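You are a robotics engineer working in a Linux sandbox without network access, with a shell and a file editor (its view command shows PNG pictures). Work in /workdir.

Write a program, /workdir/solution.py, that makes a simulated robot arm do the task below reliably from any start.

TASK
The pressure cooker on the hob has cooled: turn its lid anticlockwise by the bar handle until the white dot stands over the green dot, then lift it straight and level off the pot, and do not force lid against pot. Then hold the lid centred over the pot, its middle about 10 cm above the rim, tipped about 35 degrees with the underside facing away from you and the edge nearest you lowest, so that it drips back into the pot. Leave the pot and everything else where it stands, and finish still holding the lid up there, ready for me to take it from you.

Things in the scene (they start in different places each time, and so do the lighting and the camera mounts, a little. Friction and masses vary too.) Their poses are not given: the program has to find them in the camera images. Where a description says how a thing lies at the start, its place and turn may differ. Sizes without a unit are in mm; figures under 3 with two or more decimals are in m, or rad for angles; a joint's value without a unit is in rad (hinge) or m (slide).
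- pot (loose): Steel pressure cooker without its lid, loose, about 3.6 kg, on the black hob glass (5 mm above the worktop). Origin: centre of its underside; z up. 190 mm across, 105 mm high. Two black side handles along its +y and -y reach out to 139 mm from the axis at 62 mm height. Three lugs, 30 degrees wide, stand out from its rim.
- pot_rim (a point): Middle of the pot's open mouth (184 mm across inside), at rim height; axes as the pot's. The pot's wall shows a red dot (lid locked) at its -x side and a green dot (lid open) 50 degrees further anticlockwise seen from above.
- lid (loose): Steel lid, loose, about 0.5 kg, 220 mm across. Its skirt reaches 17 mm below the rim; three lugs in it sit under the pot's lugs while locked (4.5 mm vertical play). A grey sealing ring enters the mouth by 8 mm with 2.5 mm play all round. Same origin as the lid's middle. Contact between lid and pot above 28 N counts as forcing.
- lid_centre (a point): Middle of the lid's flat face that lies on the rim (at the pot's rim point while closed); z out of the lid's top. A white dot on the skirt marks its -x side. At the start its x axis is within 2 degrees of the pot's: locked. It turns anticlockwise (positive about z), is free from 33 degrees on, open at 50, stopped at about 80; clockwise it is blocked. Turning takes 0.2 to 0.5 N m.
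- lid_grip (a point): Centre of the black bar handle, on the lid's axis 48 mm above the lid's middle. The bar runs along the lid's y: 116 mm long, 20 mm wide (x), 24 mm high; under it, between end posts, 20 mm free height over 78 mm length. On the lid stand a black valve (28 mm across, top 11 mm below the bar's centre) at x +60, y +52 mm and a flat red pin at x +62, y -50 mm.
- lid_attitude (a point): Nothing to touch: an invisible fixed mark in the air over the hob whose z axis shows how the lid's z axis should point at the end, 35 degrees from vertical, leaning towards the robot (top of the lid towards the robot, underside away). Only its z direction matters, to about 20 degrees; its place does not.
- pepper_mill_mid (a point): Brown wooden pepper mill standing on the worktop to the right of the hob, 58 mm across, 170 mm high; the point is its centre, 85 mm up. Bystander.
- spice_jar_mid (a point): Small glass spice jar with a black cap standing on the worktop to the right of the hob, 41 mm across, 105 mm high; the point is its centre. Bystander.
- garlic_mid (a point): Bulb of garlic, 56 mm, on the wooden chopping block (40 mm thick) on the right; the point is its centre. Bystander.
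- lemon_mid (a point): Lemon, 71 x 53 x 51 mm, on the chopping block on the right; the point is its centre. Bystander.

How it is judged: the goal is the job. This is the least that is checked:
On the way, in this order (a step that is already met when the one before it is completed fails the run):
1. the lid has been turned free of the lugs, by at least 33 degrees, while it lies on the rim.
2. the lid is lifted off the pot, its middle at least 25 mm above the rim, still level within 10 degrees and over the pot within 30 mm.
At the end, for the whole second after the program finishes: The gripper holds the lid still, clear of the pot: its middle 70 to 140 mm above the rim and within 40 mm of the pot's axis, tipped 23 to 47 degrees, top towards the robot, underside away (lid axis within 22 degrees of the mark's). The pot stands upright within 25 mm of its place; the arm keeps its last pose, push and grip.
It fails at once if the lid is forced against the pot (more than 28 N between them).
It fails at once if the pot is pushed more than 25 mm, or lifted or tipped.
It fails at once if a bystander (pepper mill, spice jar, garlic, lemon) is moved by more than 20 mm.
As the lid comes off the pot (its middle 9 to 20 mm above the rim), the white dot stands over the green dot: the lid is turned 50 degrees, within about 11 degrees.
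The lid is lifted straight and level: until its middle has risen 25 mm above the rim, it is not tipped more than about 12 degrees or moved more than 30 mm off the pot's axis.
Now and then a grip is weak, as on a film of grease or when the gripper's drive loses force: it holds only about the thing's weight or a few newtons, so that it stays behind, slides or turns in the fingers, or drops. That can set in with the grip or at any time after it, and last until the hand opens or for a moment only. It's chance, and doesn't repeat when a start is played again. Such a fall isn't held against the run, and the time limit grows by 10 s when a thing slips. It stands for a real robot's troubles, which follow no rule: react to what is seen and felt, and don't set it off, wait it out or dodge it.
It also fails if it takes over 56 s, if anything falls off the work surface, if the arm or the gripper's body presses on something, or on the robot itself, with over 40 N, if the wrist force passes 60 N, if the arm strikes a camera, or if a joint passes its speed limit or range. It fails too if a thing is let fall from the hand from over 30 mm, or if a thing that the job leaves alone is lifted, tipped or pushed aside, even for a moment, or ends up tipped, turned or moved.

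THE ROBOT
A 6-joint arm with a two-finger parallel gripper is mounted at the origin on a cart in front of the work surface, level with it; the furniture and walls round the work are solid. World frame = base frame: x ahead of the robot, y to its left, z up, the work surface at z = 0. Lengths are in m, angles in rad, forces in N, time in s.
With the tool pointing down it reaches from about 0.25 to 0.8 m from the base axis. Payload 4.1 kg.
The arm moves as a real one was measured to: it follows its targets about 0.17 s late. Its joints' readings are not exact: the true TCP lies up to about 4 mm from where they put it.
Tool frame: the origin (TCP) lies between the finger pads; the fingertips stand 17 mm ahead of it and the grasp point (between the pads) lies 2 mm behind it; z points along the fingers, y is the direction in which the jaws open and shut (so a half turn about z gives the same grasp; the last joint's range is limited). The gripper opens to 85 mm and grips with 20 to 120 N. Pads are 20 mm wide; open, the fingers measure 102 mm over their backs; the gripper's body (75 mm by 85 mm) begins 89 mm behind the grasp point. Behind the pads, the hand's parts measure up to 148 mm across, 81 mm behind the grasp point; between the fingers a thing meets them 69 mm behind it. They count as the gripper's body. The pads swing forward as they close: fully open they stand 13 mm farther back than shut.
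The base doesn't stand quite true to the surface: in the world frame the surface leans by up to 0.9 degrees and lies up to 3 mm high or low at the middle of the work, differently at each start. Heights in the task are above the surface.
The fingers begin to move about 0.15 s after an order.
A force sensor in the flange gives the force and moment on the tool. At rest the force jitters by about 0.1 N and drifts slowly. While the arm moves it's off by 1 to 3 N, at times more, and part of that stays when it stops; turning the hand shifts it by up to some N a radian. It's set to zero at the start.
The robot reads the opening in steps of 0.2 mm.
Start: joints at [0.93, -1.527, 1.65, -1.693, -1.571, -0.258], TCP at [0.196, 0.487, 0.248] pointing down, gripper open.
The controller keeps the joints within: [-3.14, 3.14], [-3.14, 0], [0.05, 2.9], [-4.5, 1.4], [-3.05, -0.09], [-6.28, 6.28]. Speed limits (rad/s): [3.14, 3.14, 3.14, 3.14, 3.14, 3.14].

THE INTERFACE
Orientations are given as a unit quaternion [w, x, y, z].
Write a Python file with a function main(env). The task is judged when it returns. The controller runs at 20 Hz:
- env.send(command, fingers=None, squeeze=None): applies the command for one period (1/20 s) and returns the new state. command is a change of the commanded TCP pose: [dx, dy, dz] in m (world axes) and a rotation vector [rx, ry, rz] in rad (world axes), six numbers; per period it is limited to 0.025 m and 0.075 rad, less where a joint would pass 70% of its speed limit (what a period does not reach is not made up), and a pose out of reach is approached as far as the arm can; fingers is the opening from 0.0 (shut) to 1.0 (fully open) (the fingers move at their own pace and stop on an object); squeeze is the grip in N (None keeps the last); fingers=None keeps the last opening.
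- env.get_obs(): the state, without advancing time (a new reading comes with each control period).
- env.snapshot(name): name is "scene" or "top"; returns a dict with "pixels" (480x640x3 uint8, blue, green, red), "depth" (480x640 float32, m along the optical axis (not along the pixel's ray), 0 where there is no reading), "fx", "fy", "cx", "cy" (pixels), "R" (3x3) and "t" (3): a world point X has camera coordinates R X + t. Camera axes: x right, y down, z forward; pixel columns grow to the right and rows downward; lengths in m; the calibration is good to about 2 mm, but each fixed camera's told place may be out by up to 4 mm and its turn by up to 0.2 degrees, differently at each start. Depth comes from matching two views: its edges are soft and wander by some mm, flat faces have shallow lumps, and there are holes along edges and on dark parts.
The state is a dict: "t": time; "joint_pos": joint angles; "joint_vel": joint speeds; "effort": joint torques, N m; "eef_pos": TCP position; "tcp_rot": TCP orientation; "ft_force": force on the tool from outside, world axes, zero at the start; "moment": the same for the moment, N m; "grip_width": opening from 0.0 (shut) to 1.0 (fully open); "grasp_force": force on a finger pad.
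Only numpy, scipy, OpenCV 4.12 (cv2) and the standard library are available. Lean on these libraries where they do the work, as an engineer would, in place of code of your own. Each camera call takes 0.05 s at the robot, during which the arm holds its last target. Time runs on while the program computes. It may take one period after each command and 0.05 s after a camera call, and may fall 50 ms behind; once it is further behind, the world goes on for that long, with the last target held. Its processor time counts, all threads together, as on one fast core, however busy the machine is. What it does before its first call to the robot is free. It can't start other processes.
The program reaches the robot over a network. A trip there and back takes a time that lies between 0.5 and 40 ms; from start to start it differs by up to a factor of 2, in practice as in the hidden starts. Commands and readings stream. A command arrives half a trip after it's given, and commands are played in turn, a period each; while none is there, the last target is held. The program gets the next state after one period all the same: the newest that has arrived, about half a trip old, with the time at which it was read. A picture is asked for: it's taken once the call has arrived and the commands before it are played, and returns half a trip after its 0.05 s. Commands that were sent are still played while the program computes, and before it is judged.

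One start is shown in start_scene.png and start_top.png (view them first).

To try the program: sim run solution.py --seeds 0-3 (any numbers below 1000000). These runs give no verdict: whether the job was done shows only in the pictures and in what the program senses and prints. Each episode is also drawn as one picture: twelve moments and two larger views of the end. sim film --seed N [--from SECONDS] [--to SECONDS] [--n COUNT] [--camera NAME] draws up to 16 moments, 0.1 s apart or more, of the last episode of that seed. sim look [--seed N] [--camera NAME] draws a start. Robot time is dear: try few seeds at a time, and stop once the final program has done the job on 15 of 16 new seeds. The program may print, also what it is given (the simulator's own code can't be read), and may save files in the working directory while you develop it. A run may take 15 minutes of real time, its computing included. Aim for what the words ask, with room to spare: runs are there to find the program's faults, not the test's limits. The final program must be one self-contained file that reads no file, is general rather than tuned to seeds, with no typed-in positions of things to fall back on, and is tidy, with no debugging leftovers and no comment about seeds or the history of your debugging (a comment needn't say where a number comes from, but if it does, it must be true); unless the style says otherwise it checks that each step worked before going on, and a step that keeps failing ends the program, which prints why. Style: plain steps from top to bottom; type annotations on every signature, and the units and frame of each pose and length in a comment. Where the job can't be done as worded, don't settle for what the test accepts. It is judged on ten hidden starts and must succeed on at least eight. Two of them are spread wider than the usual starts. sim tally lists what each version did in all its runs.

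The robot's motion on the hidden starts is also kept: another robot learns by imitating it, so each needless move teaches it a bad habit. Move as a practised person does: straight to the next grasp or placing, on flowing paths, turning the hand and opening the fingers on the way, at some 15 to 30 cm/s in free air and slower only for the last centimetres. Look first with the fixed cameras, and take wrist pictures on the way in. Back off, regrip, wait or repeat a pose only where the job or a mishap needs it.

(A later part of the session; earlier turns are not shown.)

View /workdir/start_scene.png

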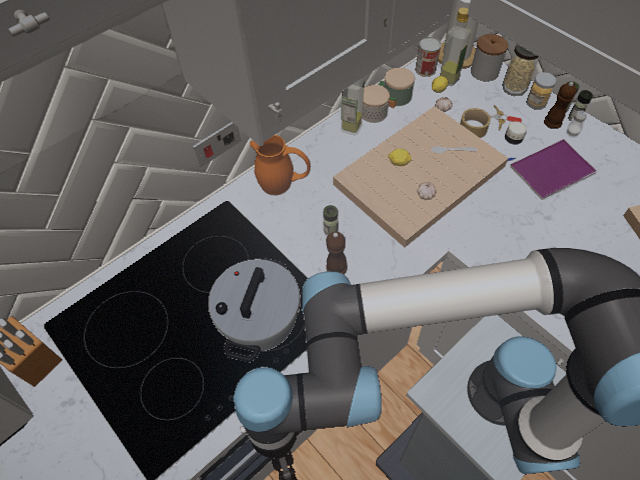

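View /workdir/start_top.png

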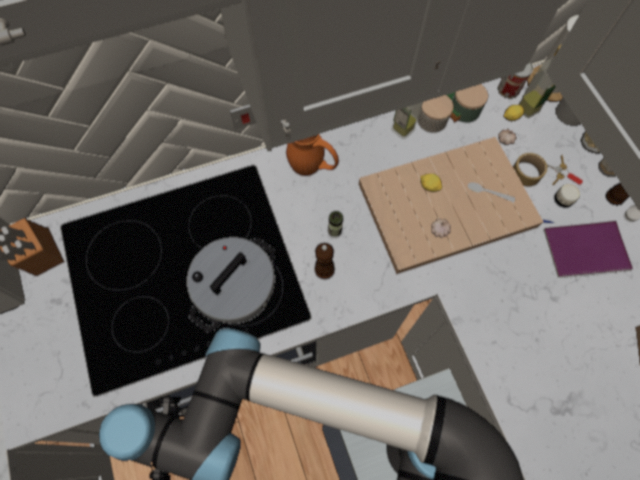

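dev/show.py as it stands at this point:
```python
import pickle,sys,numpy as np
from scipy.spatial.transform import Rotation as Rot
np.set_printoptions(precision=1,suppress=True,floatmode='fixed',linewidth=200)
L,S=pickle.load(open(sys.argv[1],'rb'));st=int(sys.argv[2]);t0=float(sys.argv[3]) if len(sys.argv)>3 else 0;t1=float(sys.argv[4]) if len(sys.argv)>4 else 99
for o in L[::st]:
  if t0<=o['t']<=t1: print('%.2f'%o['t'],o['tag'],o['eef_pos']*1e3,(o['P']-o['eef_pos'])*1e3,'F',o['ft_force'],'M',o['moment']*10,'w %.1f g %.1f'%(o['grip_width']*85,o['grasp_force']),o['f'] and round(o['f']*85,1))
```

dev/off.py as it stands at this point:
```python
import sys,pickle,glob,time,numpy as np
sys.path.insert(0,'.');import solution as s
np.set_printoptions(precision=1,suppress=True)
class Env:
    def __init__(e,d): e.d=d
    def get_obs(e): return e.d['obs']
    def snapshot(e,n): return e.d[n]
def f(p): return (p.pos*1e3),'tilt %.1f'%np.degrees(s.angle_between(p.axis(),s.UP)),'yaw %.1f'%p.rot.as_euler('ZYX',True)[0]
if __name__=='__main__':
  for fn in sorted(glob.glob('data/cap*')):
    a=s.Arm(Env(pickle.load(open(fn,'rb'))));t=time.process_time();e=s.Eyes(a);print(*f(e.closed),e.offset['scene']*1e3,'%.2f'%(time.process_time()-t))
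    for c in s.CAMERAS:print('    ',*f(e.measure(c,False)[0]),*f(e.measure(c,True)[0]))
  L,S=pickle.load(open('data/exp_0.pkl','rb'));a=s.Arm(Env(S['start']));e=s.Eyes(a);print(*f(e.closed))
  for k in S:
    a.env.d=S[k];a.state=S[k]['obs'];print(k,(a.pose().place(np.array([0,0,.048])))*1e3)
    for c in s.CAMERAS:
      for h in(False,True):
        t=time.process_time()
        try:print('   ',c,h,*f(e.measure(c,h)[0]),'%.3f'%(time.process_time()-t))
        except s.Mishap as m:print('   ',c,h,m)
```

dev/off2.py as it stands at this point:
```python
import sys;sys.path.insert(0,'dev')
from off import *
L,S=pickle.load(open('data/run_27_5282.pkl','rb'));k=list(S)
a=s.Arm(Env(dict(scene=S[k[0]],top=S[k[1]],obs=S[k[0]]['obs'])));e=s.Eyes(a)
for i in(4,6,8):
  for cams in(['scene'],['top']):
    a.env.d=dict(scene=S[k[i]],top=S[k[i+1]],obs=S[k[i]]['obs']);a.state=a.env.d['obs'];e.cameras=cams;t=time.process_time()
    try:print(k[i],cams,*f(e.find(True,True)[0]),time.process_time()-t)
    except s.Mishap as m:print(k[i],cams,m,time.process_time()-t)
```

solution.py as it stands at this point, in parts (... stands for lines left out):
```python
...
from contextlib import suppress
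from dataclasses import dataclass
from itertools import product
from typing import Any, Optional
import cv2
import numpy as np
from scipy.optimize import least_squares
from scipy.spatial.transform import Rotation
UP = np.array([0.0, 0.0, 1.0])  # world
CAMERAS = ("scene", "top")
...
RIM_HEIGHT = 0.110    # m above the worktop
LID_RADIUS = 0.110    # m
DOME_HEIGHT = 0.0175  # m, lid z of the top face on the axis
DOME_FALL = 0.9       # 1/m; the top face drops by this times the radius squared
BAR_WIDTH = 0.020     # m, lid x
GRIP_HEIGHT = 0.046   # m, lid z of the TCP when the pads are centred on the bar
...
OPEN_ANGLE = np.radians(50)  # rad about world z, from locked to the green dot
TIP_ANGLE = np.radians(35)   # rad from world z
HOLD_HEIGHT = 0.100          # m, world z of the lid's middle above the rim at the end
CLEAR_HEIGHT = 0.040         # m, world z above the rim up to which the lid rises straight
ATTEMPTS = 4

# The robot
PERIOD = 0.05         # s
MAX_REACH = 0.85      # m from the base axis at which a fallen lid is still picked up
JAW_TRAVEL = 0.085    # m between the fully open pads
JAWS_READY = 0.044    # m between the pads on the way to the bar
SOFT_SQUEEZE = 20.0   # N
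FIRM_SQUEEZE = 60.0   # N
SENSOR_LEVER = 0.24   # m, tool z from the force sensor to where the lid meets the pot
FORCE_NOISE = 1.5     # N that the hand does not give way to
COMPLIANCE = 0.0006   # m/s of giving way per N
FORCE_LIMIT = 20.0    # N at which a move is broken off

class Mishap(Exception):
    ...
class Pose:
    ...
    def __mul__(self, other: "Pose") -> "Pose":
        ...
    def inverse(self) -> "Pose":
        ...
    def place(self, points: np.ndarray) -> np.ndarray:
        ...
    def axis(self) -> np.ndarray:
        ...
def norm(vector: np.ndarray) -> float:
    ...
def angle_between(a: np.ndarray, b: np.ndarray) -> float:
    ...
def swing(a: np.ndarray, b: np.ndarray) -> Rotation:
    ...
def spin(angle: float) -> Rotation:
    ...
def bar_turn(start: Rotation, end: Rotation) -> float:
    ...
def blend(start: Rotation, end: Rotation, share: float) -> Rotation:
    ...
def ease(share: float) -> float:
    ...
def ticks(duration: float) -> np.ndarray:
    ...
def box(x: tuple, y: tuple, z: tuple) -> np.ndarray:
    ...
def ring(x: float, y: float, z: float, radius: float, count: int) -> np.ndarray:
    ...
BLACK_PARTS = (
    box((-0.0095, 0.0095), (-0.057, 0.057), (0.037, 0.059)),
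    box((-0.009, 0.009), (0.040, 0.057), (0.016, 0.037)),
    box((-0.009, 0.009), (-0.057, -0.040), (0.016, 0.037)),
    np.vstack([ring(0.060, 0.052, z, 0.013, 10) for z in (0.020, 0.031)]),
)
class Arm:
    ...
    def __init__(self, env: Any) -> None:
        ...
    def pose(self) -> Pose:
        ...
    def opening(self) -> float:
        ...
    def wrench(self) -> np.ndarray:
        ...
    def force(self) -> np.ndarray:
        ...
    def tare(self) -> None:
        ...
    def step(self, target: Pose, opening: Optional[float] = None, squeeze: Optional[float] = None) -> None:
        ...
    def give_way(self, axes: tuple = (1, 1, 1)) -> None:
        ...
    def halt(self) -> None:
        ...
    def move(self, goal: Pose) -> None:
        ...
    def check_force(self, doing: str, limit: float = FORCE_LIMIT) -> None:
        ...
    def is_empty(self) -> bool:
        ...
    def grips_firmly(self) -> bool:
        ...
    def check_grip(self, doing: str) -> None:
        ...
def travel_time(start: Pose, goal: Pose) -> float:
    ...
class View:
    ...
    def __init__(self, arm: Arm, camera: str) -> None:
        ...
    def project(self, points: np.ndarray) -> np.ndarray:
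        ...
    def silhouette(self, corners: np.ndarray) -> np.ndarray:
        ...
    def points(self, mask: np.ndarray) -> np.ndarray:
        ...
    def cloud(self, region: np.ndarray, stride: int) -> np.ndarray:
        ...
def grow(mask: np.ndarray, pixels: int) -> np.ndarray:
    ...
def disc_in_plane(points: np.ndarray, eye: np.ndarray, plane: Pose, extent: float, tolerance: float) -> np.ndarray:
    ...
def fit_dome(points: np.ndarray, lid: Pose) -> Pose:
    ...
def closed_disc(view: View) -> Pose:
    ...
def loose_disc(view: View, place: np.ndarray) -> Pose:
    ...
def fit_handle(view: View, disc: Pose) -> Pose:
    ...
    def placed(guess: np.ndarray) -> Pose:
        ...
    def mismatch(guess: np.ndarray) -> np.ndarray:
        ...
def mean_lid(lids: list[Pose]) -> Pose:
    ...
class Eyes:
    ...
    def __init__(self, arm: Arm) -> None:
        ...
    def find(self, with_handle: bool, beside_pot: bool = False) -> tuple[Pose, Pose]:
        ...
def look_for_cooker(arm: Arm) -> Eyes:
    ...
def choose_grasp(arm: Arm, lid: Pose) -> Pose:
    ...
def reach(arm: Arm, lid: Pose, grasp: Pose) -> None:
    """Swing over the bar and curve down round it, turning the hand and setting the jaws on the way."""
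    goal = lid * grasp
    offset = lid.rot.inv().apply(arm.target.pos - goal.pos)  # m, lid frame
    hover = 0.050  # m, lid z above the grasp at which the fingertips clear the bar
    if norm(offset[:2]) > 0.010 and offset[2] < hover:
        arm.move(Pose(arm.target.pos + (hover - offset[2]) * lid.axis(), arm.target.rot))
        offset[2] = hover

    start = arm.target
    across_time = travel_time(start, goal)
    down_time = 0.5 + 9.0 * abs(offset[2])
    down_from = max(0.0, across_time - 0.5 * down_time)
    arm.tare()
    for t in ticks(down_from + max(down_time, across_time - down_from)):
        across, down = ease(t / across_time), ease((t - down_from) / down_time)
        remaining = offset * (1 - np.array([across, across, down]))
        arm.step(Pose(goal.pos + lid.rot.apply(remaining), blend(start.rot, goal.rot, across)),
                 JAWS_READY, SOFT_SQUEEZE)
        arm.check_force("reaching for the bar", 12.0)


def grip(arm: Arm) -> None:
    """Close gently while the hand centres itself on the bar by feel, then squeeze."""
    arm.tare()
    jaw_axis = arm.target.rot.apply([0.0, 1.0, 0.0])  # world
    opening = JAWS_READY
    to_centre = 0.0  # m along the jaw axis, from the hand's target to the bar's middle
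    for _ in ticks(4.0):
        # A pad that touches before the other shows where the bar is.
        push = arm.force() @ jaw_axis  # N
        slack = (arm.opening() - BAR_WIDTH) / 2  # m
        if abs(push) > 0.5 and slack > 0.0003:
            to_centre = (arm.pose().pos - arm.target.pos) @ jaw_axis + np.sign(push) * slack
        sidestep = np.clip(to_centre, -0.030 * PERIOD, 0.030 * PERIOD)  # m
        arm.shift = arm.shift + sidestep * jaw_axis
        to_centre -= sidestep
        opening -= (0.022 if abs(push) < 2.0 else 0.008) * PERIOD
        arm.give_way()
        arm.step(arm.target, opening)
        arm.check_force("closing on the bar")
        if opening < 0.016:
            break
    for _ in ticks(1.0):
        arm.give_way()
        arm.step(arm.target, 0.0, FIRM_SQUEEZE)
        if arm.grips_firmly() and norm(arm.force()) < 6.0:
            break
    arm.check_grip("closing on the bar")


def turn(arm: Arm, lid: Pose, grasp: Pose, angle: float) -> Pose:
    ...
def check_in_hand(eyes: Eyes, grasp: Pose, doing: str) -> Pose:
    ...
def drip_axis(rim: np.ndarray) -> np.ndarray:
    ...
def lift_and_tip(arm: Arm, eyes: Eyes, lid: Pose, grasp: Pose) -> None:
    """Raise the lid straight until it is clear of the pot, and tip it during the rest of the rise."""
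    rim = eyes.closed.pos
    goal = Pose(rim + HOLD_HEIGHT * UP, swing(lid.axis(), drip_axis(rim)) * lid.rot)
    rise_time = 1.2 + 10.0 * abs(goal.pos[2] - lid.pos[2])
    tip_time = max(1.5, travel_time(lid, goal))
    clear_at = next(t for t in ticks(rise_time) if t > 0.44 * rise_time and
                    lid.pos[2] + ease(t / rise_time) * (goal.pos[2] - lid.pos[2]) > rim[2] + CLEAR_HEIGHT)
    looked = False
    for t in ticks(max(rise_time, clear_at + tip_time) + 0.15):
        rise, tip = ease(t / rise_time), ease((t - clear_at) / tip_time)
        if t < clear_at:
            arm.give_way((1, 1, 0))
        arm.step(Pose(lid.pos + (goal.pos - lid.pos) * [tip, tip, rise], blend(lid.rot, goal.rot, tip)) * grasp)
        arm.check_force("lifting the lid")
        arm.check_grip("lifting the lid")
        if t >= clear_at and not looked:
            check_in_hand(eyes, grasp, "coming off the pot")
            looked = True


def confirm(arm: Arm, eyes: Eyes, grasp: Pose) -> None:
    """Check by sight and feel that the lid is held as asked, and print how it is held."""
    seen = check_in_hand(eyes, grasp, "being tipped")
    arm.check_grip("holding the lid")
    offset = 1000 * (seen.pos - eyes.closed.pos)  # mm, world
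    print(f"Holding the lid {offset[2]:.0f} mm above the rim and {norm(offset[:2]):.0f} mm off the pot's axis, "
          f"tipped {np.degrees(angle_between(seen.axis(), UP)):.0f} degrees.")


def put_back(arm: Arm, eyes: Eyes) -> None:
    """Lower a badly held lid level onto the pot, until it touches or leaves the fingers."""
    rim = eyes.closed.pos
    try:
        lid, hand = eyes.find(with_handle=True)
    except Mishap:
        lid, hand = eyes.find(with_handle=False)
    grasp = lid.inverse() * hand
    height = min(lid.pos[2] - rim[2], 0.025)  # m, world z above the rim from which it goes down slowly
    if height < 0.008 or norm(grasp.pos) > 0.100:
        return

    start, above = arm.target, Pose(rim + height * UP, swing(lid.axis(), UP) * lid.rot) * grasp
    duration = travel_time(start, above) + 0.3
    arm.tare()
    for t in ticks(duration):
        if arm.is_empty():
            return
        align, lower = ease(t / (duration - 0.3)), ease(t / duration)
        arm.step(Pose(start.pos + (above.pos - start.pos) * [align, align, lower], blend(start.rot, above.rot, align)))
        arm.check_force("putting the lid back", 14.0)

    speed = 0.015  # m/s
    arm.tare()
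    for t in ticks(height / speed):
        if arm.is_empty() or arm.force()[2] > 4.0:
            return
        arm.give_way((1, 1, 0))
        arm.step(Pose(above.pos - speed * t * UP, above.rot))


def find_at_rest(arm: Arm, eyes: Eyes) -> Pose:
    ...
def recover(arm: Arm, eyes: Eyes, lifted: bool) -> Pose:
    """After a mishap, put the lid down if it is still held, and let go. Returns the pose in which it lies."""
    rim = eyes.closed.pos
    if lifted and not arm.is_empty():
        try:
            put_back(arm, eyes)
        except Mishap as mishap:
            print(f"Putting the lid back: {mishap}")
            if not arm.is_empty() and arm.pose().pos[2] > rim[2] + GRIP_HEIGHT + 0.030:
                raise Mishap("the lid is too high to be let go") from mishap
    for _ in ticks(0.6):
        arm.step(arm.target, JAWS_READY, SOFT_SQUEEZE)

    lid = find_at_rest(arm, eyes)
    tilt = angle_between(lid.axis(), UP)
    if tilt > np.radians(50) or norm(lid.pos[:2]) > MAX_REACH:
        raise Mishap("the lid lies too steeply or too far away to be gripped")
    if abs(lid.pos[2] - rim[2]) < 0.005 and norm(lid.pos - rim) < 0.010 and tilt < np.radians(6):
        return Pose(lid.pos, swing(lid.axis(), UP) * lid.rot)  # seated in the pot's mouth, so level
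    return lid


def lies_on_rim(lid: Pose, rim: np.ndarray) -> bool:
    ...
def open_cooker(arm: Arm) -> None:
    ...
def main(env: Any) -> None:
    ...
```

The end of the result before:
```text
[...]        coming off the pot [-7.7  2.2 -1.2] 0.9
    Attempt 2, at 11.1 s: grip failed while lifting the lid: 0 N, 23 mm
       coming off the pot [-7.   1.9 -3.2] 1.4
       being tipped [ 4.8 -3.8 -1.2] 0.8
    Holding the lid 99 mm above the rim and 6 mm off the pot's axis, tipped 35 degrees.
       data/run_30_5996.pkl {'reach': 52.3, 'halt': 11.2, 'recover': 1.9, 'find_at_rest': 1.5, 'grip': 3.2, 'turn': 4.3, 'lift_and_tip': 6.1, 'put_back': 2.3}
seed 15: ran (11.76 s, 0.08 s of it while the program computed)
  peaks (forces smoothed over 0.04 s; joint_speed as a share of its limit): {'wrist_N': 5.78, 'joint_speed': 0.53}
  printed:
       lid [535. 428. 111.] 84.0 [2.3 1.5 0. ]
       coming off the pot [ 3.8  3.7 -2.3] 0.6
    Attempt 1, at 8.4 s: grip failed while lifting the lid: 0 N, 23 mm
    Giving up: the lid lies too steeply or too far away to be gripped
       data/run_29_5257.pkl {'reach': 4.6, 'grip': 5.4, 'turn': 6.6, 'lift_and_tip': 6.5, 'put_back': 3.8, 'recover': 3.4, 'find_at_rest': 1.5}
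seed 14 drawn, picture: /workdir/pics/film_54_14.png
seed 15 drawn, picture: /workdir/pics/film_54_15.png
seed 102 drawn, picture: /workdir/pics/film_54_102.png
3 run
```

```bash
cd /workdir; python3 dev/show.py data/run_30_5996.pkl 1 2.6 7.5 | cut -c1-160; python3 dev/show.py data/run_28_5205.pkl 1 8.2 9.7 | cut -c1-160; sim film --seed 15 --from 8.1 --to 9.6 --n 16 --camera scene
```

View /workdir/pics/part_2_15.png

```text
2.63 reach [600.0 299.7 246.5] [14.6 -7.0 -5.7] F [-0.4  0.4 -0.1] M [-0.3 -0.8  0.1] w 44.1 g 0.0 44.0
2.68 reach [605.0 297.4 245.1] [12.3 -5.8 -7.8] F [-0.3  0.8  0.1] M [-0.5 -0.8  0.1] w 44.1 g 0.0 44.0
2.73 reach [609.2 295.4 243.1] [ 10.1  -4.8 -10.0] F [-0.3 -0.5  0.8] M [-0.3 -0.3  0.0] w 44.1 g 0.0 44.0
2.78 reach [612.7 293.8 240.4] [  8.0  -3.8 -12.2] F [-0.5  0.3  0.8] M [-0.3 -0.5  0.1] w 44.1 g 0.0 44.0
2.83 reach [615.5 292.5 237.0] [  6.1  -2.9 -14.3] F [-1.3  0.9  0.4] M [-0.3 -0.6 -0.0] w 44.1 g 0.0 44.0
2.88 reach [617.7 291.4 232.9] [  4.4  -2.1 -16.1] F [-0.5  1.1  0.4] M [-0.4 -0.3 -0.1] w 44.1 g 0.0 44.0
2.93 reach [619.4 290.6 228.3] [  2.9  -1.4 -17.7] F [-0.6  0.8  0.9] M [-0.1 -0.4  0.1] w 44.1 g 0.0 44.0
2.98 reach [620.6 290.1 223.1] [  1.8  -0.9 -19.0] F [-1.5  0.8  0.4] M [-0.2 -0.2 -0.1] w 44.1 g 0.0 44.0
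3.03 reach [621.4 289.7 217.4] [  1.0  -0.5 -19.9] F [-0.7 -0.1 -0.6] M [-0.1 -0.2  0.1] w 44.1 g 0.0 44.0
3.08 reach [621.9 289.5 211.4] [  0.5  -0.3 -20.3] F [-0.9  0.1 -0.2] M [-0.1 -0.2  0.1] w 44.1 g 0.0 44.0
3.13 reach [622.2 289.4 205.3] [  0.2  -0.2 -20.3] F [0.1 0.5 0.8] M [-0.1 -0.0  0.1] w 44.1 g 0.0 44.0
3.18 reach [622.3 289.3 199.0] [  0.1  -0.1 -19.9] F [0.5 1.3 0.4] M [-0.0 -0.0 -0.2] w 44.1 g 0.0 44.0
3.23 reach [622.4 289.3 192.8] [ -0.0  -0.1 -19.0] F [-0.7  1.7 -0.3] M [-0.2  0.0 -0.2] w 44.1 g 0.0 44.0
3.28 reach [622.5 289.2 186.8] [ -0.1  -0.0 -17.7] F [0.2 0.6 0.1] M [ 0.0 -0.0  0.0] w 44.1 g 0.0 44.0
3.33 reach [622.7 289.1 181.4] [ -0.3   0.1 -16.3] F [-11.3  -4.2  50.9] M [-24.3  31.8  -2.8] w 44.1 g 26.9 44.0
3.38 halt [623.9 289.3 179.9] [-1.2 -0.2  1.4] F [ 2.2 -0.6 11.0] M [-11.7  -9.9   0.1] w 44.1 g 2.8 None
3.43 halt [622.6 289.1 175.6] [ 0.1 -0.1  5.8] F [-0.3  1.5 -3.2] M [-0.1  0.8 -0.2] w 44.1 g 0.0 None
3.48 halt [622.3 289.0 175.9] [0.4 0.0 5.4] F [ 0.1  0.1 -0.5] M [-0.1 -0.0 -0.1] w 44.1 g 0.0 None
3.53 halt [622.6 289.1 177.9] [ 0.1 -0.0  3.5] F [0.2 0.1 0.3] M [0.1 0.1 0.0] w 44.1 g 0.0 None
3.58 recover [622.7 289.1 179.3] [ 0.0 -0.0  2.0] F [-0.4  1.0 -0.0] M [-0.1 -0.1 -0.0] w 44.1 g 0.0 44.0
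3.63 recover [622.7 289.1 180.2] [-0.0 -0.0  1.1] F [-0.9  0.8 -0.7] M [-0.2  0.0 -0.0] w 44.1 g 0.0 44.0
3.68 recover [622.7 289.1 180.8] [-0.0 -0.0  0.6] F [-0.3  0.8 -1.3] M [-0.4 -0.0 -0.0] w 44.1 g 0.0 44.0
3.73 recover [622.7 289.1 181.0] [-0.0 -0.0  0.3] F [-0.5  0.2 -1.2] M [-0.2 -0.3  0.1] w 44.1 g 0.0 44.0
3.78 recover [622.7 289.1 181.2] [-0.0  0.0  0.2] F [-0.7  0.6 -1.1] M [-0.2 -0.0  0.0] w 44.1 g 0.0 44.0
3.83 recover [622.7 289.1 181.3] [-0.0  0.0  0.1] F [-0.4  0.7 -1.1] M [-0.0  0.2  0.2] w 44.1 g 0.0 44.0
3.88 recover [622.7 289.1 181.3] [-0.0  0.0  0.1] F [-0.5  0.6 -0.9] M [-0.3 -0.2 -0.2] w 44.1 g 0.0 44.0
3.93 recover [622.7 289.0 181.3] [-0.0  0.0  0.1] F [-0.4  0.7 -0.9] M [-0.2 -0.2  0.2] w 44.1 g 0.0 44.0
3.98 recover [622.7 289.1 181.3] [0.0 0.0 0.0] F [-0.8  0.8 -0.9] M [-0.2  0.1 -0.1] w 44.1 g 0.0 44.0
4.03 recover [622.7 289.1 181.4] [0.0 0.0 0.0] F [-0.7  0.6 -0.8] M [-0.1 -0.1 -0.0] w 44.1 g 0.0 44.0
4.08 recover [622.7 289.1 181.4] [-0.0  0.0 -0.0] F [-0.7  0.5 -1.0] M [-0.3 -0.2  0.0] w 44.1 g 0.0 44.0
4.13 recover [622.7 289.1 181.3] [0.0 0.0 0.0] F [-0.8  0.6 -0.9] M [-0.2 -0.2 -0.0] w 44.1 g 0.0 44.0
4.23 find_at_rest [622.7 289.1 181.3] [0.0 0.0 0.0] F [-0.5  0.4 -0.9] M [-0.2 -0.1 -0.1] w 44.1 g 0.0 None
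4.28 find_at_rest [622.7 289.1 181.4] [-0.0 -0.0 -0.0] F [-0.5  0.5 -0.7] M [-0.2 -0.0  0.1] w 44.1 g 0.0 None
4.33 find_at_rest [622.7 289.1 181.3] [0.0 0.0 0.0] F [-0.6  0.9 -0.9] M [-0.1 -0.0  0.2] w 44.1 g 0.0 None
4.38 find_at_rest [622.7 289.1 181.4] [0.0 0.0 0.0] F [-0.7  1.1 -0.6] M [-0.1  0.1  0.1] w 44.1 g 0.0 None
4.48 reach [622.7 289.1 181.4] [-0.0  0.0 -0.0] F [-0.6  0.7 -1.1] M [-0.1 -0.2 -0.1] w 44.1 g 0.0 44.0
4.53 reach [622.7 289.1 181.4] [ 0.0 -0.0  0.0] F [-0.6  0.4 -0.8] M [-0.2 -0.1  0.0] w 44.1 g 0.0 44.0
4.58 reach [622.7 289.0 181.4] [ 0.1 -0.1 -0.0] F [-0.5  0.6 -0.6] M [-0.1 -0.0  0.0] w 44.1 g 0.0 44.0
4.63 reach [622.7 289.0 181.4] [ 0.3 -0.3  0.0] F [-0.9  0.7 -0.8] M [ 0.0 -0.1  0.1] w 44.1 g 0.0 44.0
4.68 reach [622.8 288.9 181.3] [ 0.4 -0.4  0.0] F [-0.6  0.5 -0.6] M [-0.2 -0.2  0.1] w 44.1 g 0.0 44.0
4.73 reach [622.9 288.9 181.3] [ 0.5 -0.6 -0.2] F [-0.5  0.9 -0.9] M [-0.2 -0.0  0.0] w 44.1 g 0.0 44.0
4.78 reach [623.0 288.7 181.3] [ 0.5 -0.7 -0.8] F [-0.4  0.9 -0.5] M [-0.2 -0.3  0.0] w 44.1 g 0.0 44.0
4.83 reach [623.2 288.5 181.2] [ 0.6 -0.7 -2.0] F [-0.5  0.5 -1.2] M [-0.2  0.0 -0.0] w 44.1 g 0.0 44.0
4.88 reach [623.3 288.3 180.8] [ 0.5 -0.7 -3.7] F [-0.2  1.1 -0.7] M [-0.2 -0.1  0.1] w 44.1 g 0.0 44.0
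4.93 reach [623.5 288.1 179.9] [ 0.4 -0.6 -5.5] F [ 0.0  1.1 -0.3] M [-0.1 -0.0 -0.1] w 44.1 g 0.0 44.0
4.98 reach [623.7 287.9 178.6] [ 0.3 -0.4 -7.2] F [-1.2  0.5  0.0] M [-0.2 -0.1 -0.1] w 44.1 g 0.0 44.0
5.03 reach [623.8 287.8 176.6] [ 0.2 -0.3 -8.6] F [-0.9  0.8  0.2] M [0.0 0.1 0.1] w 44.1 g 0.0 44.0
5.08 reach [623.9 287.7 174.2] [ 0.1 -0.2 -9.5] F [ 0.3  0.7 -0.2] M [-0.3 -0.1 -0.2] w 44.1 g 0.0 44.0
5.13 reach [624.0 287.6 171.4] [ 0.0 -0.1 -9.9] F [0.1 0.9 0.4] M [-0.1 -0.1 -0.0] w 44.1 g 0.0 44.0
5.18 reach [624.0 287.5 168.5] [-0.0 -0.0 -9.6] F [-0.5  0.7  0.1] M [-0.1  0.1  0.1] w 44.1 g 0.0 44.0
5.23 reach [624.0 287.5 165.5] [-0.0 -0.0 -8.6] F [-0.4  0.7  0.1] M [ 0.0 -0.1  0.0] w 44.1 g 0.0 44.0
5.28 reach [624.0 287.5 162.6] [ 0.0  0.0 -7.1] F [-0.4  0.9 -0.2] M [-0.2 -0.1 -0.2] w 44.1 g 0.0 44.0
5.33 reach [623.9 287.5 160.2] [ 0.0  0.0 -5.3] F [-0.4  0.3 -1.2] M [-0.2 -0.1  0.0] w 44.1 g 0.0 44.0
5.38 reach [624.0 287.5 158.3] [ 0.0  0.0 -3.6] F [-0.3 -0.2 -0.5] M [ 0.0 -0.1 -0.1] w 44.1 g 0.0 44.0
5.43 reach [623.9 287.5 156.9] [ 0.0  0.0 -2.2] F [-0.7  0.4 -0.4] M [-0.1  0.2 -0.1] w 44.1 g 0.0 44.0
5.48 grip [623.9 287.5 155.9] [ 0.1  0.0 -1.2] F [-0.6  0.1 -0.1] M [ 0.0 -0.1 -0.1] w 44.1 g 0.0 42.9
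5.53 grip [623.9 287.5 155.3] [ 0.0  0.0 -0.7] F [-0.2  0.0 -0.5] M [ 0.1 -0.0 -0.0] w 44.1 g 0.0 41.8
5.58 grip [624.0 287.5 155.0] [ 0.0  0.0 -0.4] F [ 0.1  0.2 -0.5] M [-0.0 -0.0  0.1] w 44.1 g 0.0 40.7
5.63 grip [624.0 287.5 154.9] [ 0.0  0.0 -0.2] F [-0.2  0.5 -0.8] M [-0.3 -0.1 -0.1] w 42.9 g 0.0 39.6
5.68 grip [624.0 287.5 154.8] [ 0.0  0.0 -0.1] F [-0.4  0.3 -0.7] M [-0.2  0.0 -0.0] w 41.8 g 0.0 38.5
5.73 grip [624.0 287.5 154.7] [-0.0  0.0 -0.1] F [-0.0  0.3 -0.6] M [-0.1  0.0  0.1] w 40.7 g 0.0 37.4
5.78 grip [624.0 287.4 154.7] [-0.0  0.1 -0.0] F [-0.5 -0.3 -0.0] M [-2.3  0.1  0.0] w 39.6 g 0.3 36.3
5.83 grip [624.1 287.2 154.8] [ 0.3 -1.1 -0.1] F [-0.5 -2.5  1.2] M [-8.4  0.3  0.1] w 38.5 g 1.2 35.2
5.88 grip [624.3 286.8 154.9] [ 0.5 -2.2 -0.2] F [-0.6 -2.5  1.9] M [-9.9  0.4  0.1] w 37.4 g 1.5 34.8
5.93 grip [624.5 286.1 155.0] [ 0.7 -3.1 -0.3] F [-0.2 -1.5  1.7] M [-6.2 -0.1  0.1] w 36.3 g 0.9 34.4
5.98 grip [624.7 285.3 155.0] [ 0.9 -3.8 -0.2] F [0.3 0.3 0.5] M [-0.7 -0.6 -0.1] w 35.2 g 0.1 34.0
6.03 grip [624.9 284.4 154.8] [ 1.2 -4.3 -0.1] F [-0.2  0.5  0.2] M [ 0.1  0.1 -0.1] w 34.8 g 0.0 32.9
6.08 grip [625.2 283.1 154.8] [ 1.3 -4.5  0.0] F [-0.1  1.2  0.3] M [ 0.0  0.2 -0.2] w 34.4 g 0.0 31.8
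6.13 grip [625.5 281.8 154.8] [ 1.0 -3.6  0.0] F [-0.4  1.3 -0.2] M [-0.2 -0.0  0.0] w 34.1 g 0.0 30.7
6.18 grip [625.9 280.5 154.8] [ 0.6 -2.4 -0.0] F [-0.1  1.4 -0.9] M [-0.4 -0.2 -0.0] w 33.0 g 0.0 29.6
6.23 grip [626.1 279.6 154.8] [ 0.4 -1.4  0.0] F [ 0.3  1.4 -0.4] M [-0.4  0.1  0.0] w 31.8 g 0.0 28.5
6.28 grip [626.3 279.0 154.8] [ 0.2 -0.8 -0.0] F [-0.9  1.7  0.2] M [-0.2 -0.0  0.0] w 30.7 g 0.0 27.4
6.33 grip [626.4 278.6 154.8] [ 0.1 -0.4 -0.0] F [-0.8  1.2  0.0] M [-0.3  0.1  0.0] w 29.6 g 0.0 26.3
6.38 grip [626.5 278.4 154.8] [ 0.1 -0.2  0.0] F [-0.7  0.8 -0.4] M [-0.3 -0.0  0.2] w 28.5 g 0.0 25.2
6.43 grip [626.5 278.3 154.8] [ 0.0 -0.1  0.0] F [-0.7  1.1  0.0] M [ 0.1 -0.0 -0.0] w 27.4 g 0.0 24.1
6.48 grip [626.5 278.3 154.8] [ 0.0 -0.1 -0.0] F [-0.8  1.2  0.1] M [-0.2 -0.1  0.1] w 26.3 g 0.0 23.0
6.53 grip [626.5 278.2 154.8] [ 0.0 -0.0  0.0] F [-0.8  1.2 -0.0] M [-0.3 -0.1 -0.0] w 25.2 g 0.0 21.9
6.58 grip [626.6 278.2 154.8] [-0.0  0.0  0.0] F [-0.7  1.2 -0.4] M [-0.3 -0.1  0.0] w 24.1 g 0.0 20.8
6.63 grip [626.5 278.2 154.8] [0.0 0.0 0.0] F [-0.8  1.3 -0.3] M [-0.1 -0.1 -0.1] w 23.0 g 0.0 19.7
6.68 grip [626.5 278.2 154.8] [ 0.0 -0.0  0.0] F [-0.8  1.5 -0.3] M [1.1 0.2 0.0] w 21.8 g 0.2 18.6
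6.73 grip [626.6 278.2 154.8] [-0.3  0.9 -0.0] F [-1.3  1.7  0.2] M [0.1 0.8 0.5] w 20.9 g 3.6 17.5
6.78 grip [626.5 278.4 154.9] [-0.2  0.7 -0.1] F [-0.7  1.3  0.6] M [-1.7  0.0 -0.1] w 20.0 g 11.6 16.4
6.83 grip [626.5 278.5 154.9] [-0.2  0.6 -0.2] F [-1.0 -0.1  0.3] M [-4.3 -0.5  0.5] w 19.4 g 19.3 15.3
6.88 grip [626.5 278.7 155.1] [-0.2  0.4 -0.3] F [-0.7 -0.4  1.6] M [-5.7 -0.5  0.4] w 18.3 g 37.5 0.0
6.93 turn [626.5 278.8 155.1] [-0.2  0.3 -0.3] F [-1.2 -0.7  2.5] M [-6.4  0.0  1.1] w 17.6 g 52.1 None
6.98 turn [626.5 278.8 155.2] [-0.2  0.2 -0.3] F [-1.0 -0.8  3.2] M [-6.4 -0.3  1.1] w 17.2 g 58.0 None
7.03 turn [626.5 278.8 155.2] [-0.2  0.2 -0.2] F [-0.8 -0.8  2.4] M [-6.3 -1.1  0.6] w 17.2 g 57.8 None
7.08 turn [626.5 278.8 155.2] [-0.2  0.1 -0.2] F [-0.3 -0.7  1.6] M [-5.6 -2.0  0.3] w 17.2 g 57.5 None
7.13 turn [626.5 278.8 155.2] [-0.2  0.1 -0.1] F [-0.1 -0.3  1.6] M [-4.8 -2.5 -0.9] w 17.2 g 57.4 None
7.18 turn [626.5 278.7 155.2] [-0.2  0.1 -0.1] F [-0.3 -0.7  1.7] M [-5.2 -0.1 -1.2] w 17.2 g 57.4 None
7.23 turn [626.5 278.7 155.2] [-0.1  0.1 -0.1] F [-0.2  0.0  1.6] M [-5.1 -0.0 -1.4] w 17.2 g 57.4 None
7.28 turn [626.5 278.6 155.2] [-0.1  0.1 -0.1] F [ 0.1 -0.2  1.0] M [-4.7  0.1 -1.4] w 17.2 g 57.4 None
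7.33 turn [626.4 278.7 155.2] [-0.1  0.1 -0.0] F [-0.4  0.2  1.2] M [-3.8  0.2 -1.0] w 17.2 g 57.4 None
7.38 turn [626.4 278.7 155.2] [-0.1  0.0 -0.0] F [-0.7  1.2  1.1] M [-2.7  1.0 -1.2] w 17.2 g 57.5 None
7.43 turn [626.4 278.7 155.2] [-0.0  0.0 -0.0] F [-1.3  0.4  0.0] M [-2.9  1.0 -0.5] w 17.2 g 57.5 None
7.48 turn [626.3 278.7 155.2] [-0.0  0.0 -0.0] F [-0.8  1.1  1.1] M [-3.0  1.1 -1.0] w 17.2 g 57.5 None
8.24 lift_and_tip [509.2 327.0 248.3] [-3.7 -1.2  0.4] F [ 0.8  0.1 -5.5] M [-4.2 14.6  0.2] w 17.0 g 58.9 None
8.29 lift_and_tip [508.0 326.6 248.2] [-3.2 -1.0  0.1] F [ 0.8  0.3 -4.1] M [-4.5 15.6  0.1] w 17.0 g 58.9 None
8.34 lift_and_tip [506.9 326.3 247.9] [-2.6 -0.8  0.1] F [ 0.9 -0.2 -4.8] M [-4.7 16.2  0.0] w 17.0 g 58.9 None
8.39 lift_and_tip [506.0 326.0 247.6] [-2.0 -0.7  0.1] F [ 1.3 -0.0 -5.4] M [-5.1 17.0  0.2] w 17.0 g 58.9 None
8.44 lift_and_tip [505.2 325.8 247.3] [-1.5 -0.5  0.2] F [ 0.7 -0.3 -5.0] M [-5.3 17.4  0.2] w 17.0 g 58.9 30.0
8.49 lift_and_tip [504.6 325.6 247.0] [-0.9 -0.3  0.4] F [ 0.6 -1.1 -4.9] M [-5.3 17.7  0.2] w 17.0 g 58.9 30.0
8.54 lift_and_tip [504.1 325.4 246.8] [-0.5 -0.2  0.6] F [ 0.6 -0.9 -5.3] M [-5.2 18.2  0.2] w 17.0 g 58.9 30.0
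8.59 lift_and_tip [503.8 325.3 246.8] [-0.3 -0.1  0.5] F [ 0.6 -0.7  0.1] M [-3.2  9.6  0.0] w 23.0 g 0.0 30.0
8.69 put_back [503.7 325.3 247.4] [-0.1 -0.1 -0.1] F [0.5 0.0 0.1] M [-3.0  9.4  0.1] w 30.0 g 0.0 30.0
8.74 put_back [503.6 325.3 247.4] [ 0.3  0.0 -0.4] F [ 0.7 -0.4  0.4] M [-3.0  9.6  0.2] w 30.0 g 0.0 30.0
8.79 put_back [503.6 325.2 247.2] [ 1.0  0.2 -1.1] F [ 0.5 -0.5 -0.0] M [-2.9  9.8  0.1] w 30.0 g 0.0 30.0
8.84 put_back [503.8 325.3 246.9] [ 2.1  0.5 -2.4] F [-0.1 -0.2  0.1] M [-3.0  9.9 -0.1] w 30.0 g 0.0 30.0
8.89 put_back [504.2 325.4 246.2] [ 3.5  0.7 -4.0] F [-0.5 -0.4  0.4] M [-3.1  9.9  0.1] w 30.0 g 0.0 0
8.94 put_back [505.1 325.6 245.1] [ 4.8  0.9 -6.0] F [-1.0 -1.4  1.2] M [-2.8  9.8  0.2] w 30.0 g 0.0 0
8.99 put_back [506.5 326.0 243.4] [ 6.0  1.1 -8.0] F [-0.1 -1.2  0.6] M [-2.9  9.5 -0.0] w 30.0 g 0.0 None
9.04 put_back [508.4 326.5 241.1] [  6.8   1.2 -10.2] F [-0.1 -1.0  0.5] M [-2.6  8.6 -0.0] w 24.1 g 0.0 None
9.09 put_back [510.7 327.0 238.1] [  7.2   1.3 -12.1] F [ 0.9 -0.9  0.7] M [-2.3  7.9  0.1] w 16.7 g 0.0 None
9.14 put_back [513.4 327.6 234.5] [  7.2   1.2 -13.8] F [ 0.1 -1.1  1.6] M [-2.1  6.7  0.1] w 9.3 g 0.0 None
9.19 recover [516.1 328.2 230.5] [ 4.4  0.6 -9.8] F [-0.1 -1.7  0.4] M [-1.4  4.6  0.2] w 1.7 g 0.0 44.0
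9.24 recover [518.5 328.6 226.8] [ 2.1  0.3 -6.1] F [ 1.8 -1.6 -0.5] M [-1.0  2.7  0.2] w 0.0 g 0.0 44.0
9.29 recover [519.8 328.7 224.2] [ 0.7  0.1 -3.5] F [ 1.2 -1.0  1.7] M [-1.3  2.8 -0.1] w 0.0 g 0.0 44.0
9.34 recover [520.3 328.8 222.6] [ 0.2  0.1 -1.9] F [1.1 0.4 1.3] M [-1.2  2.8 -0.1] w 5.9 g 0.0 44.0
9.39 recover [520.5 328.8 221.7] [ 0.0  0.0 -1.0] F [ 0.7 -0.4 -0.2] M [-1.2  3.4 -0.0] w 13.3 g 0.0 44.0
9.44 recover [520.6 328.8 221.2] [-0.0  0.0 -0.6] F [ 0.9 -0.1 -0.3] M [-1.2  3.3 -0.0] w 20.7 g 0.0 44.0
9.49 recover [520.6 328.8 221.0] [-0.1  0.0 -0.3] F [ 0.6 -1.0  0.2] M [-1.2  3.3 -0.0] w 28.3 g 0.0 44.0
9.54 recover [520.6 328.8 220.8] [-0.0  0.0 -0.1] F [ 0.4 -0.8  0.0] M [-1.3  3.3  0.0] w 35.7 g 0.0 44.0
9.59 recover [520.6 328.8 220.8] [-0.0  0.0 -0.1] F [ 0.4 -0.2  0.4] M [-1.3  3.5  0.2] w 42.9 g 0.0 44.0
9.64 recover [520.6 328.8 220.7] [-0.0  0.0 -0.1] F [ 0.4 -0.6  0.4] M [-1.1  3.4  0.0] w 43.9 g 0.0 44.0
9.69 recover [520.5 328.8 220.7] [-0.0  0.0 -0.0] F [ 0.5 -0.4  0.3] M [-1.2  3.3  0.1] w 44.1 g 0.0 44.0
picture: /workdir/pics/part_2_15.png
```

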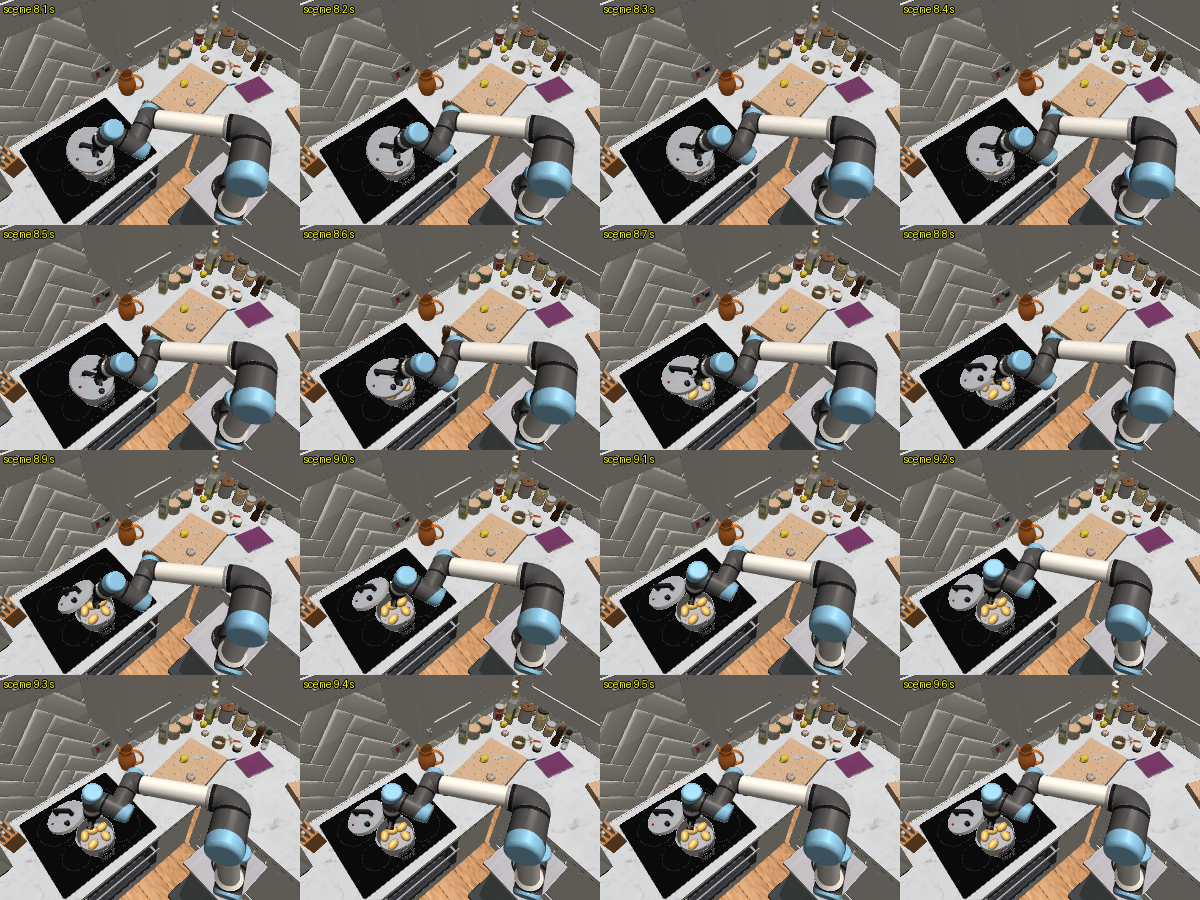

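```bash
cd /workdir; cat > dev/off2.py <<'E'
import sys;sys.path.insert(0,'dev')
from off import *
for fn in sys.argv[1:]:
  L,S=pickle.load(open(fn,'rb'));k=list(S)
  a=s.Arm(Env(dict(scene=S[k[0]],top=S[k[1]],obs=S[k[0]]['obs'])));e=s.Eyes(a)
  a.env.d=dict(scene=S[k[-2]],top=S[k[-1]],obs=S[k[-1]]['obs']);a.state=a.env.d['obs']
  l=e.find(True,True)[0];print(*f(l),s.norm(l.pos[:2]),l.axis().round(2)*100)
E
python3 dev/off2.py data/run_2[789]_*
```

```text
[726.3 414.3  24.2] tilt 2.4 yaw -76.4 0.8361184013316012 [ -3.   3. 100.]
[742.5 417.3  25.4] tilt 3.4 yaw -51.7 0.8517085817524739 [ -6.   1. 100.]
[742.6 490.9  57.9] tilt 17.4 yaw 127.0 0.8902500179486783 [28. 10. 95.]
```

```bash
cd /workdir; python3 - <<'E'
import numpy as np
q=[0.93,-1.527,1.65,-1.693]
zw=.1625+.425*np.sin(1.527)+.3922*np.sin(1.527-1.65);tool=zw-.248;print('tool',tool)
for z in(.07,.2,.22):print(z,np.hypot(np.sqrt(.812**2-(z+tool-.1625)**2)+.0997,.1333))
s=open('solution.py').read()
def rep(a,b):
    global s
    assert s.count(a)==1,a
    s=s.replace(a,b)
rep('''JAWS_READY = 0.044    # m between the pads on the way to the bar
''','''JAWS_WIDE = 0.064     # m between the pads on the way to the bar
JAWS_READY = 0.046    # m between the pads once they stand astride it
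''')
rep('''    arm.tare()
    for t in ticks(down_from + max(down_time, across_time - down_from)):
''','''    duration = max(down_from + down_time, across_time)
    arm.tare()
    for t in ticks(duration):
''')
rep('''        arm.step(Pose(goal.pos + lid.rot.apply(remaining), blend(start.rot, goal.rot, across)),
                 JAWS_READY, SOFT_SQUEEZE)
''','''        opening = np.interp(t, [duration - 0.4, duration], [JAWS_WIDE, JAWS_READY])
        arm.step(Pose(goal.pos + lid.rot.apply(remaining), blend(start.rot, goal.rot, across)), opening, SOFT_SQUEEZE)
''')
rep('arm.step(arm.target, JAWS_READY, SOFT_SQUEEZE)','arm.step(arm.target, JAWS_WIDE, SOFT_SQUEEZE)')
rep('MAX_REACH = 0.85 ','MAX_REACH = 0.86 ')
a=s.index('    offset = 1000 * (seen.pos');b=s.index('def put_back')
s=s[:a]+'''    rim = eyes.closed.pos
    offset = 1000 * (seen.pos - rim)  # mm, world
    held = (f"{offset[2]:.0f} mm above the rim and {norm(offset[:2]):.0f} mm off the pot's axis, "
            f"tipped {np.degrees(angle_between(seen.axis(), UP)):.0f} degrees")
    if norm(seen.pos - rim - HOLD_HEIGHT * UP) > 0.025 or angle_between(seen.axis(), drip_axis(rim)) > np.radians(10):
        raise Mishap(f"the lid ended up {held}")
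    print(f"Holding the lid {held}.")


'''+s[b:]
open('solution.py','w').write(s)
E
awk 'length>120' solution.py
python3 dev/mk.py a "OFF=np.array([-.005,0.0,0])"; python3 dev/mk.py c "DROP=('lift_and_tip',2.35,0.2,30)"; sim run dev/a.py --seeds 14; sim run dev/c.py --seeds 8,11,102
```

```text
tool 0.29097341171424695
0.07 0.8970300789912057
0.2 0.8527789242879704
0.22 0.8437202980522395
seed 14: ran (11.03 s, 0.07 s of it while the program computed)
  peaks (forces smoothed over 0.04 s; joint_speed as a share of its limit): {'wrist_N': 4.34, 'joint_speed': 0.36}
  printed:
       lid [624. 284. 109.] -70.0 [-1.4  0.7  0. ]
       coming off the pot [-7.7 -2.3 -1.7] 3.1
       being tipped [ 6.  -0.3  1.4] 2.5
    Holding the lid 103 mm above the rim and 4 mm off the pot's axis, tipped 33 degrees.
       data/run_31_6005.pkl {'reach': 2.7, 'grip': 2.9, 'turn': 3.4, 'lift_and_tip': 5.6}
seed 14 drawn, picture: /workdir/pics/film_55_14.png
1 run
seed 8: ran (17.21 s, 0.07 s of it while the program computed)
  peaks (forces smoothed over 0.04 s; joint_speed as a share of its limit): {'wrist_N': 5.91, 'joint_speed': 0.53}
  printed:
       lid [510. 277. 110.] -8.0 [-1.2  0.6  0. ]
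       coming off the pot [-2.   3.8 -2.8] 2.1
    Attempt 1, at 8.8 s: grip failed while lifting the lid: 0 N, 23 mm
       coming off the pot [ 3.1 -4.8 -3.3] 1.7
       being tipped [-0.4  2.9  2.2] 0.7
    Holding the lid 102 mm above the rim and 2 mm off the pot's axis, tipped 34 degrees.
       data/run_33_4846.pkl {'reach': 7.9, 'grip': 7.4, 'turn': 7.1, 'lift_and_tip': 9.3, 'put_back': 5.7, 'recover': 6.2, 'find_at_rest': 5.3}
seed 11: ran (17.65 s, 0.08 s of it while the program computed)
  peaks (forces smoothed over 0.04 s; joint_speed as a share of its limit): {'wrist_N': 4.8, 'joint_speed': 0.47}
  printed:
       lid [494. 280. 109.] -25.0 [-0.6 -1.   0. ]
       coming off the pot [-5.7  2.9 -1.4] 0.8
    Attempt 1, at 8.7 s: grip failed while lifting the lid: 1 N, 23 mm
       coming off the pot [ 5.2 -2.2 -3. ] 1.4
       being tipped [-0.5  2.1  0.9] 0.9
    Holding the lid 100 mm above the rim and 2 mm off the pot's axis, tipped 34 degrees.
       data/run_32_4747.pkl {'reach': 3.5, 'grip': 3.0, 'turn': 4.8, 'lift_and_tip': 6.0, 'put_back': 2.8, 'recover': 1.8, 'find_at_rest': 1.5}
seed 102: stopped at 23.83 s: the force at the wrist passed 60 N (23.83 s, 0.25 s of it while the program computed)
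  peaks (forces smoothed over 0.04 s; joint_speed as a share of its limit): {'wrist_N': 60.58, 'joint_speed': 0.7}
  printed:
       lid [531. 336. 109.] -125.0 [4.  0.7 0. ]
       coming off the pot [-3.9 -1.6 -1.7] 1.4
    Attempt 1, at 8.7 s: grip failed while lifting the lid: 0 N, 23 mm
    Attempt 2, at 15.3 s: grip failed while closing on the bar: 0 N, 0 mm
seed 8 drawn, picture: /workdir/pics/film_58_8.png
seed 11 drawn, picture: /workdir/pics/film_58_11.png
seed 102 drawn, picture: /workdir/pics/film_58_102.png
3 run
```

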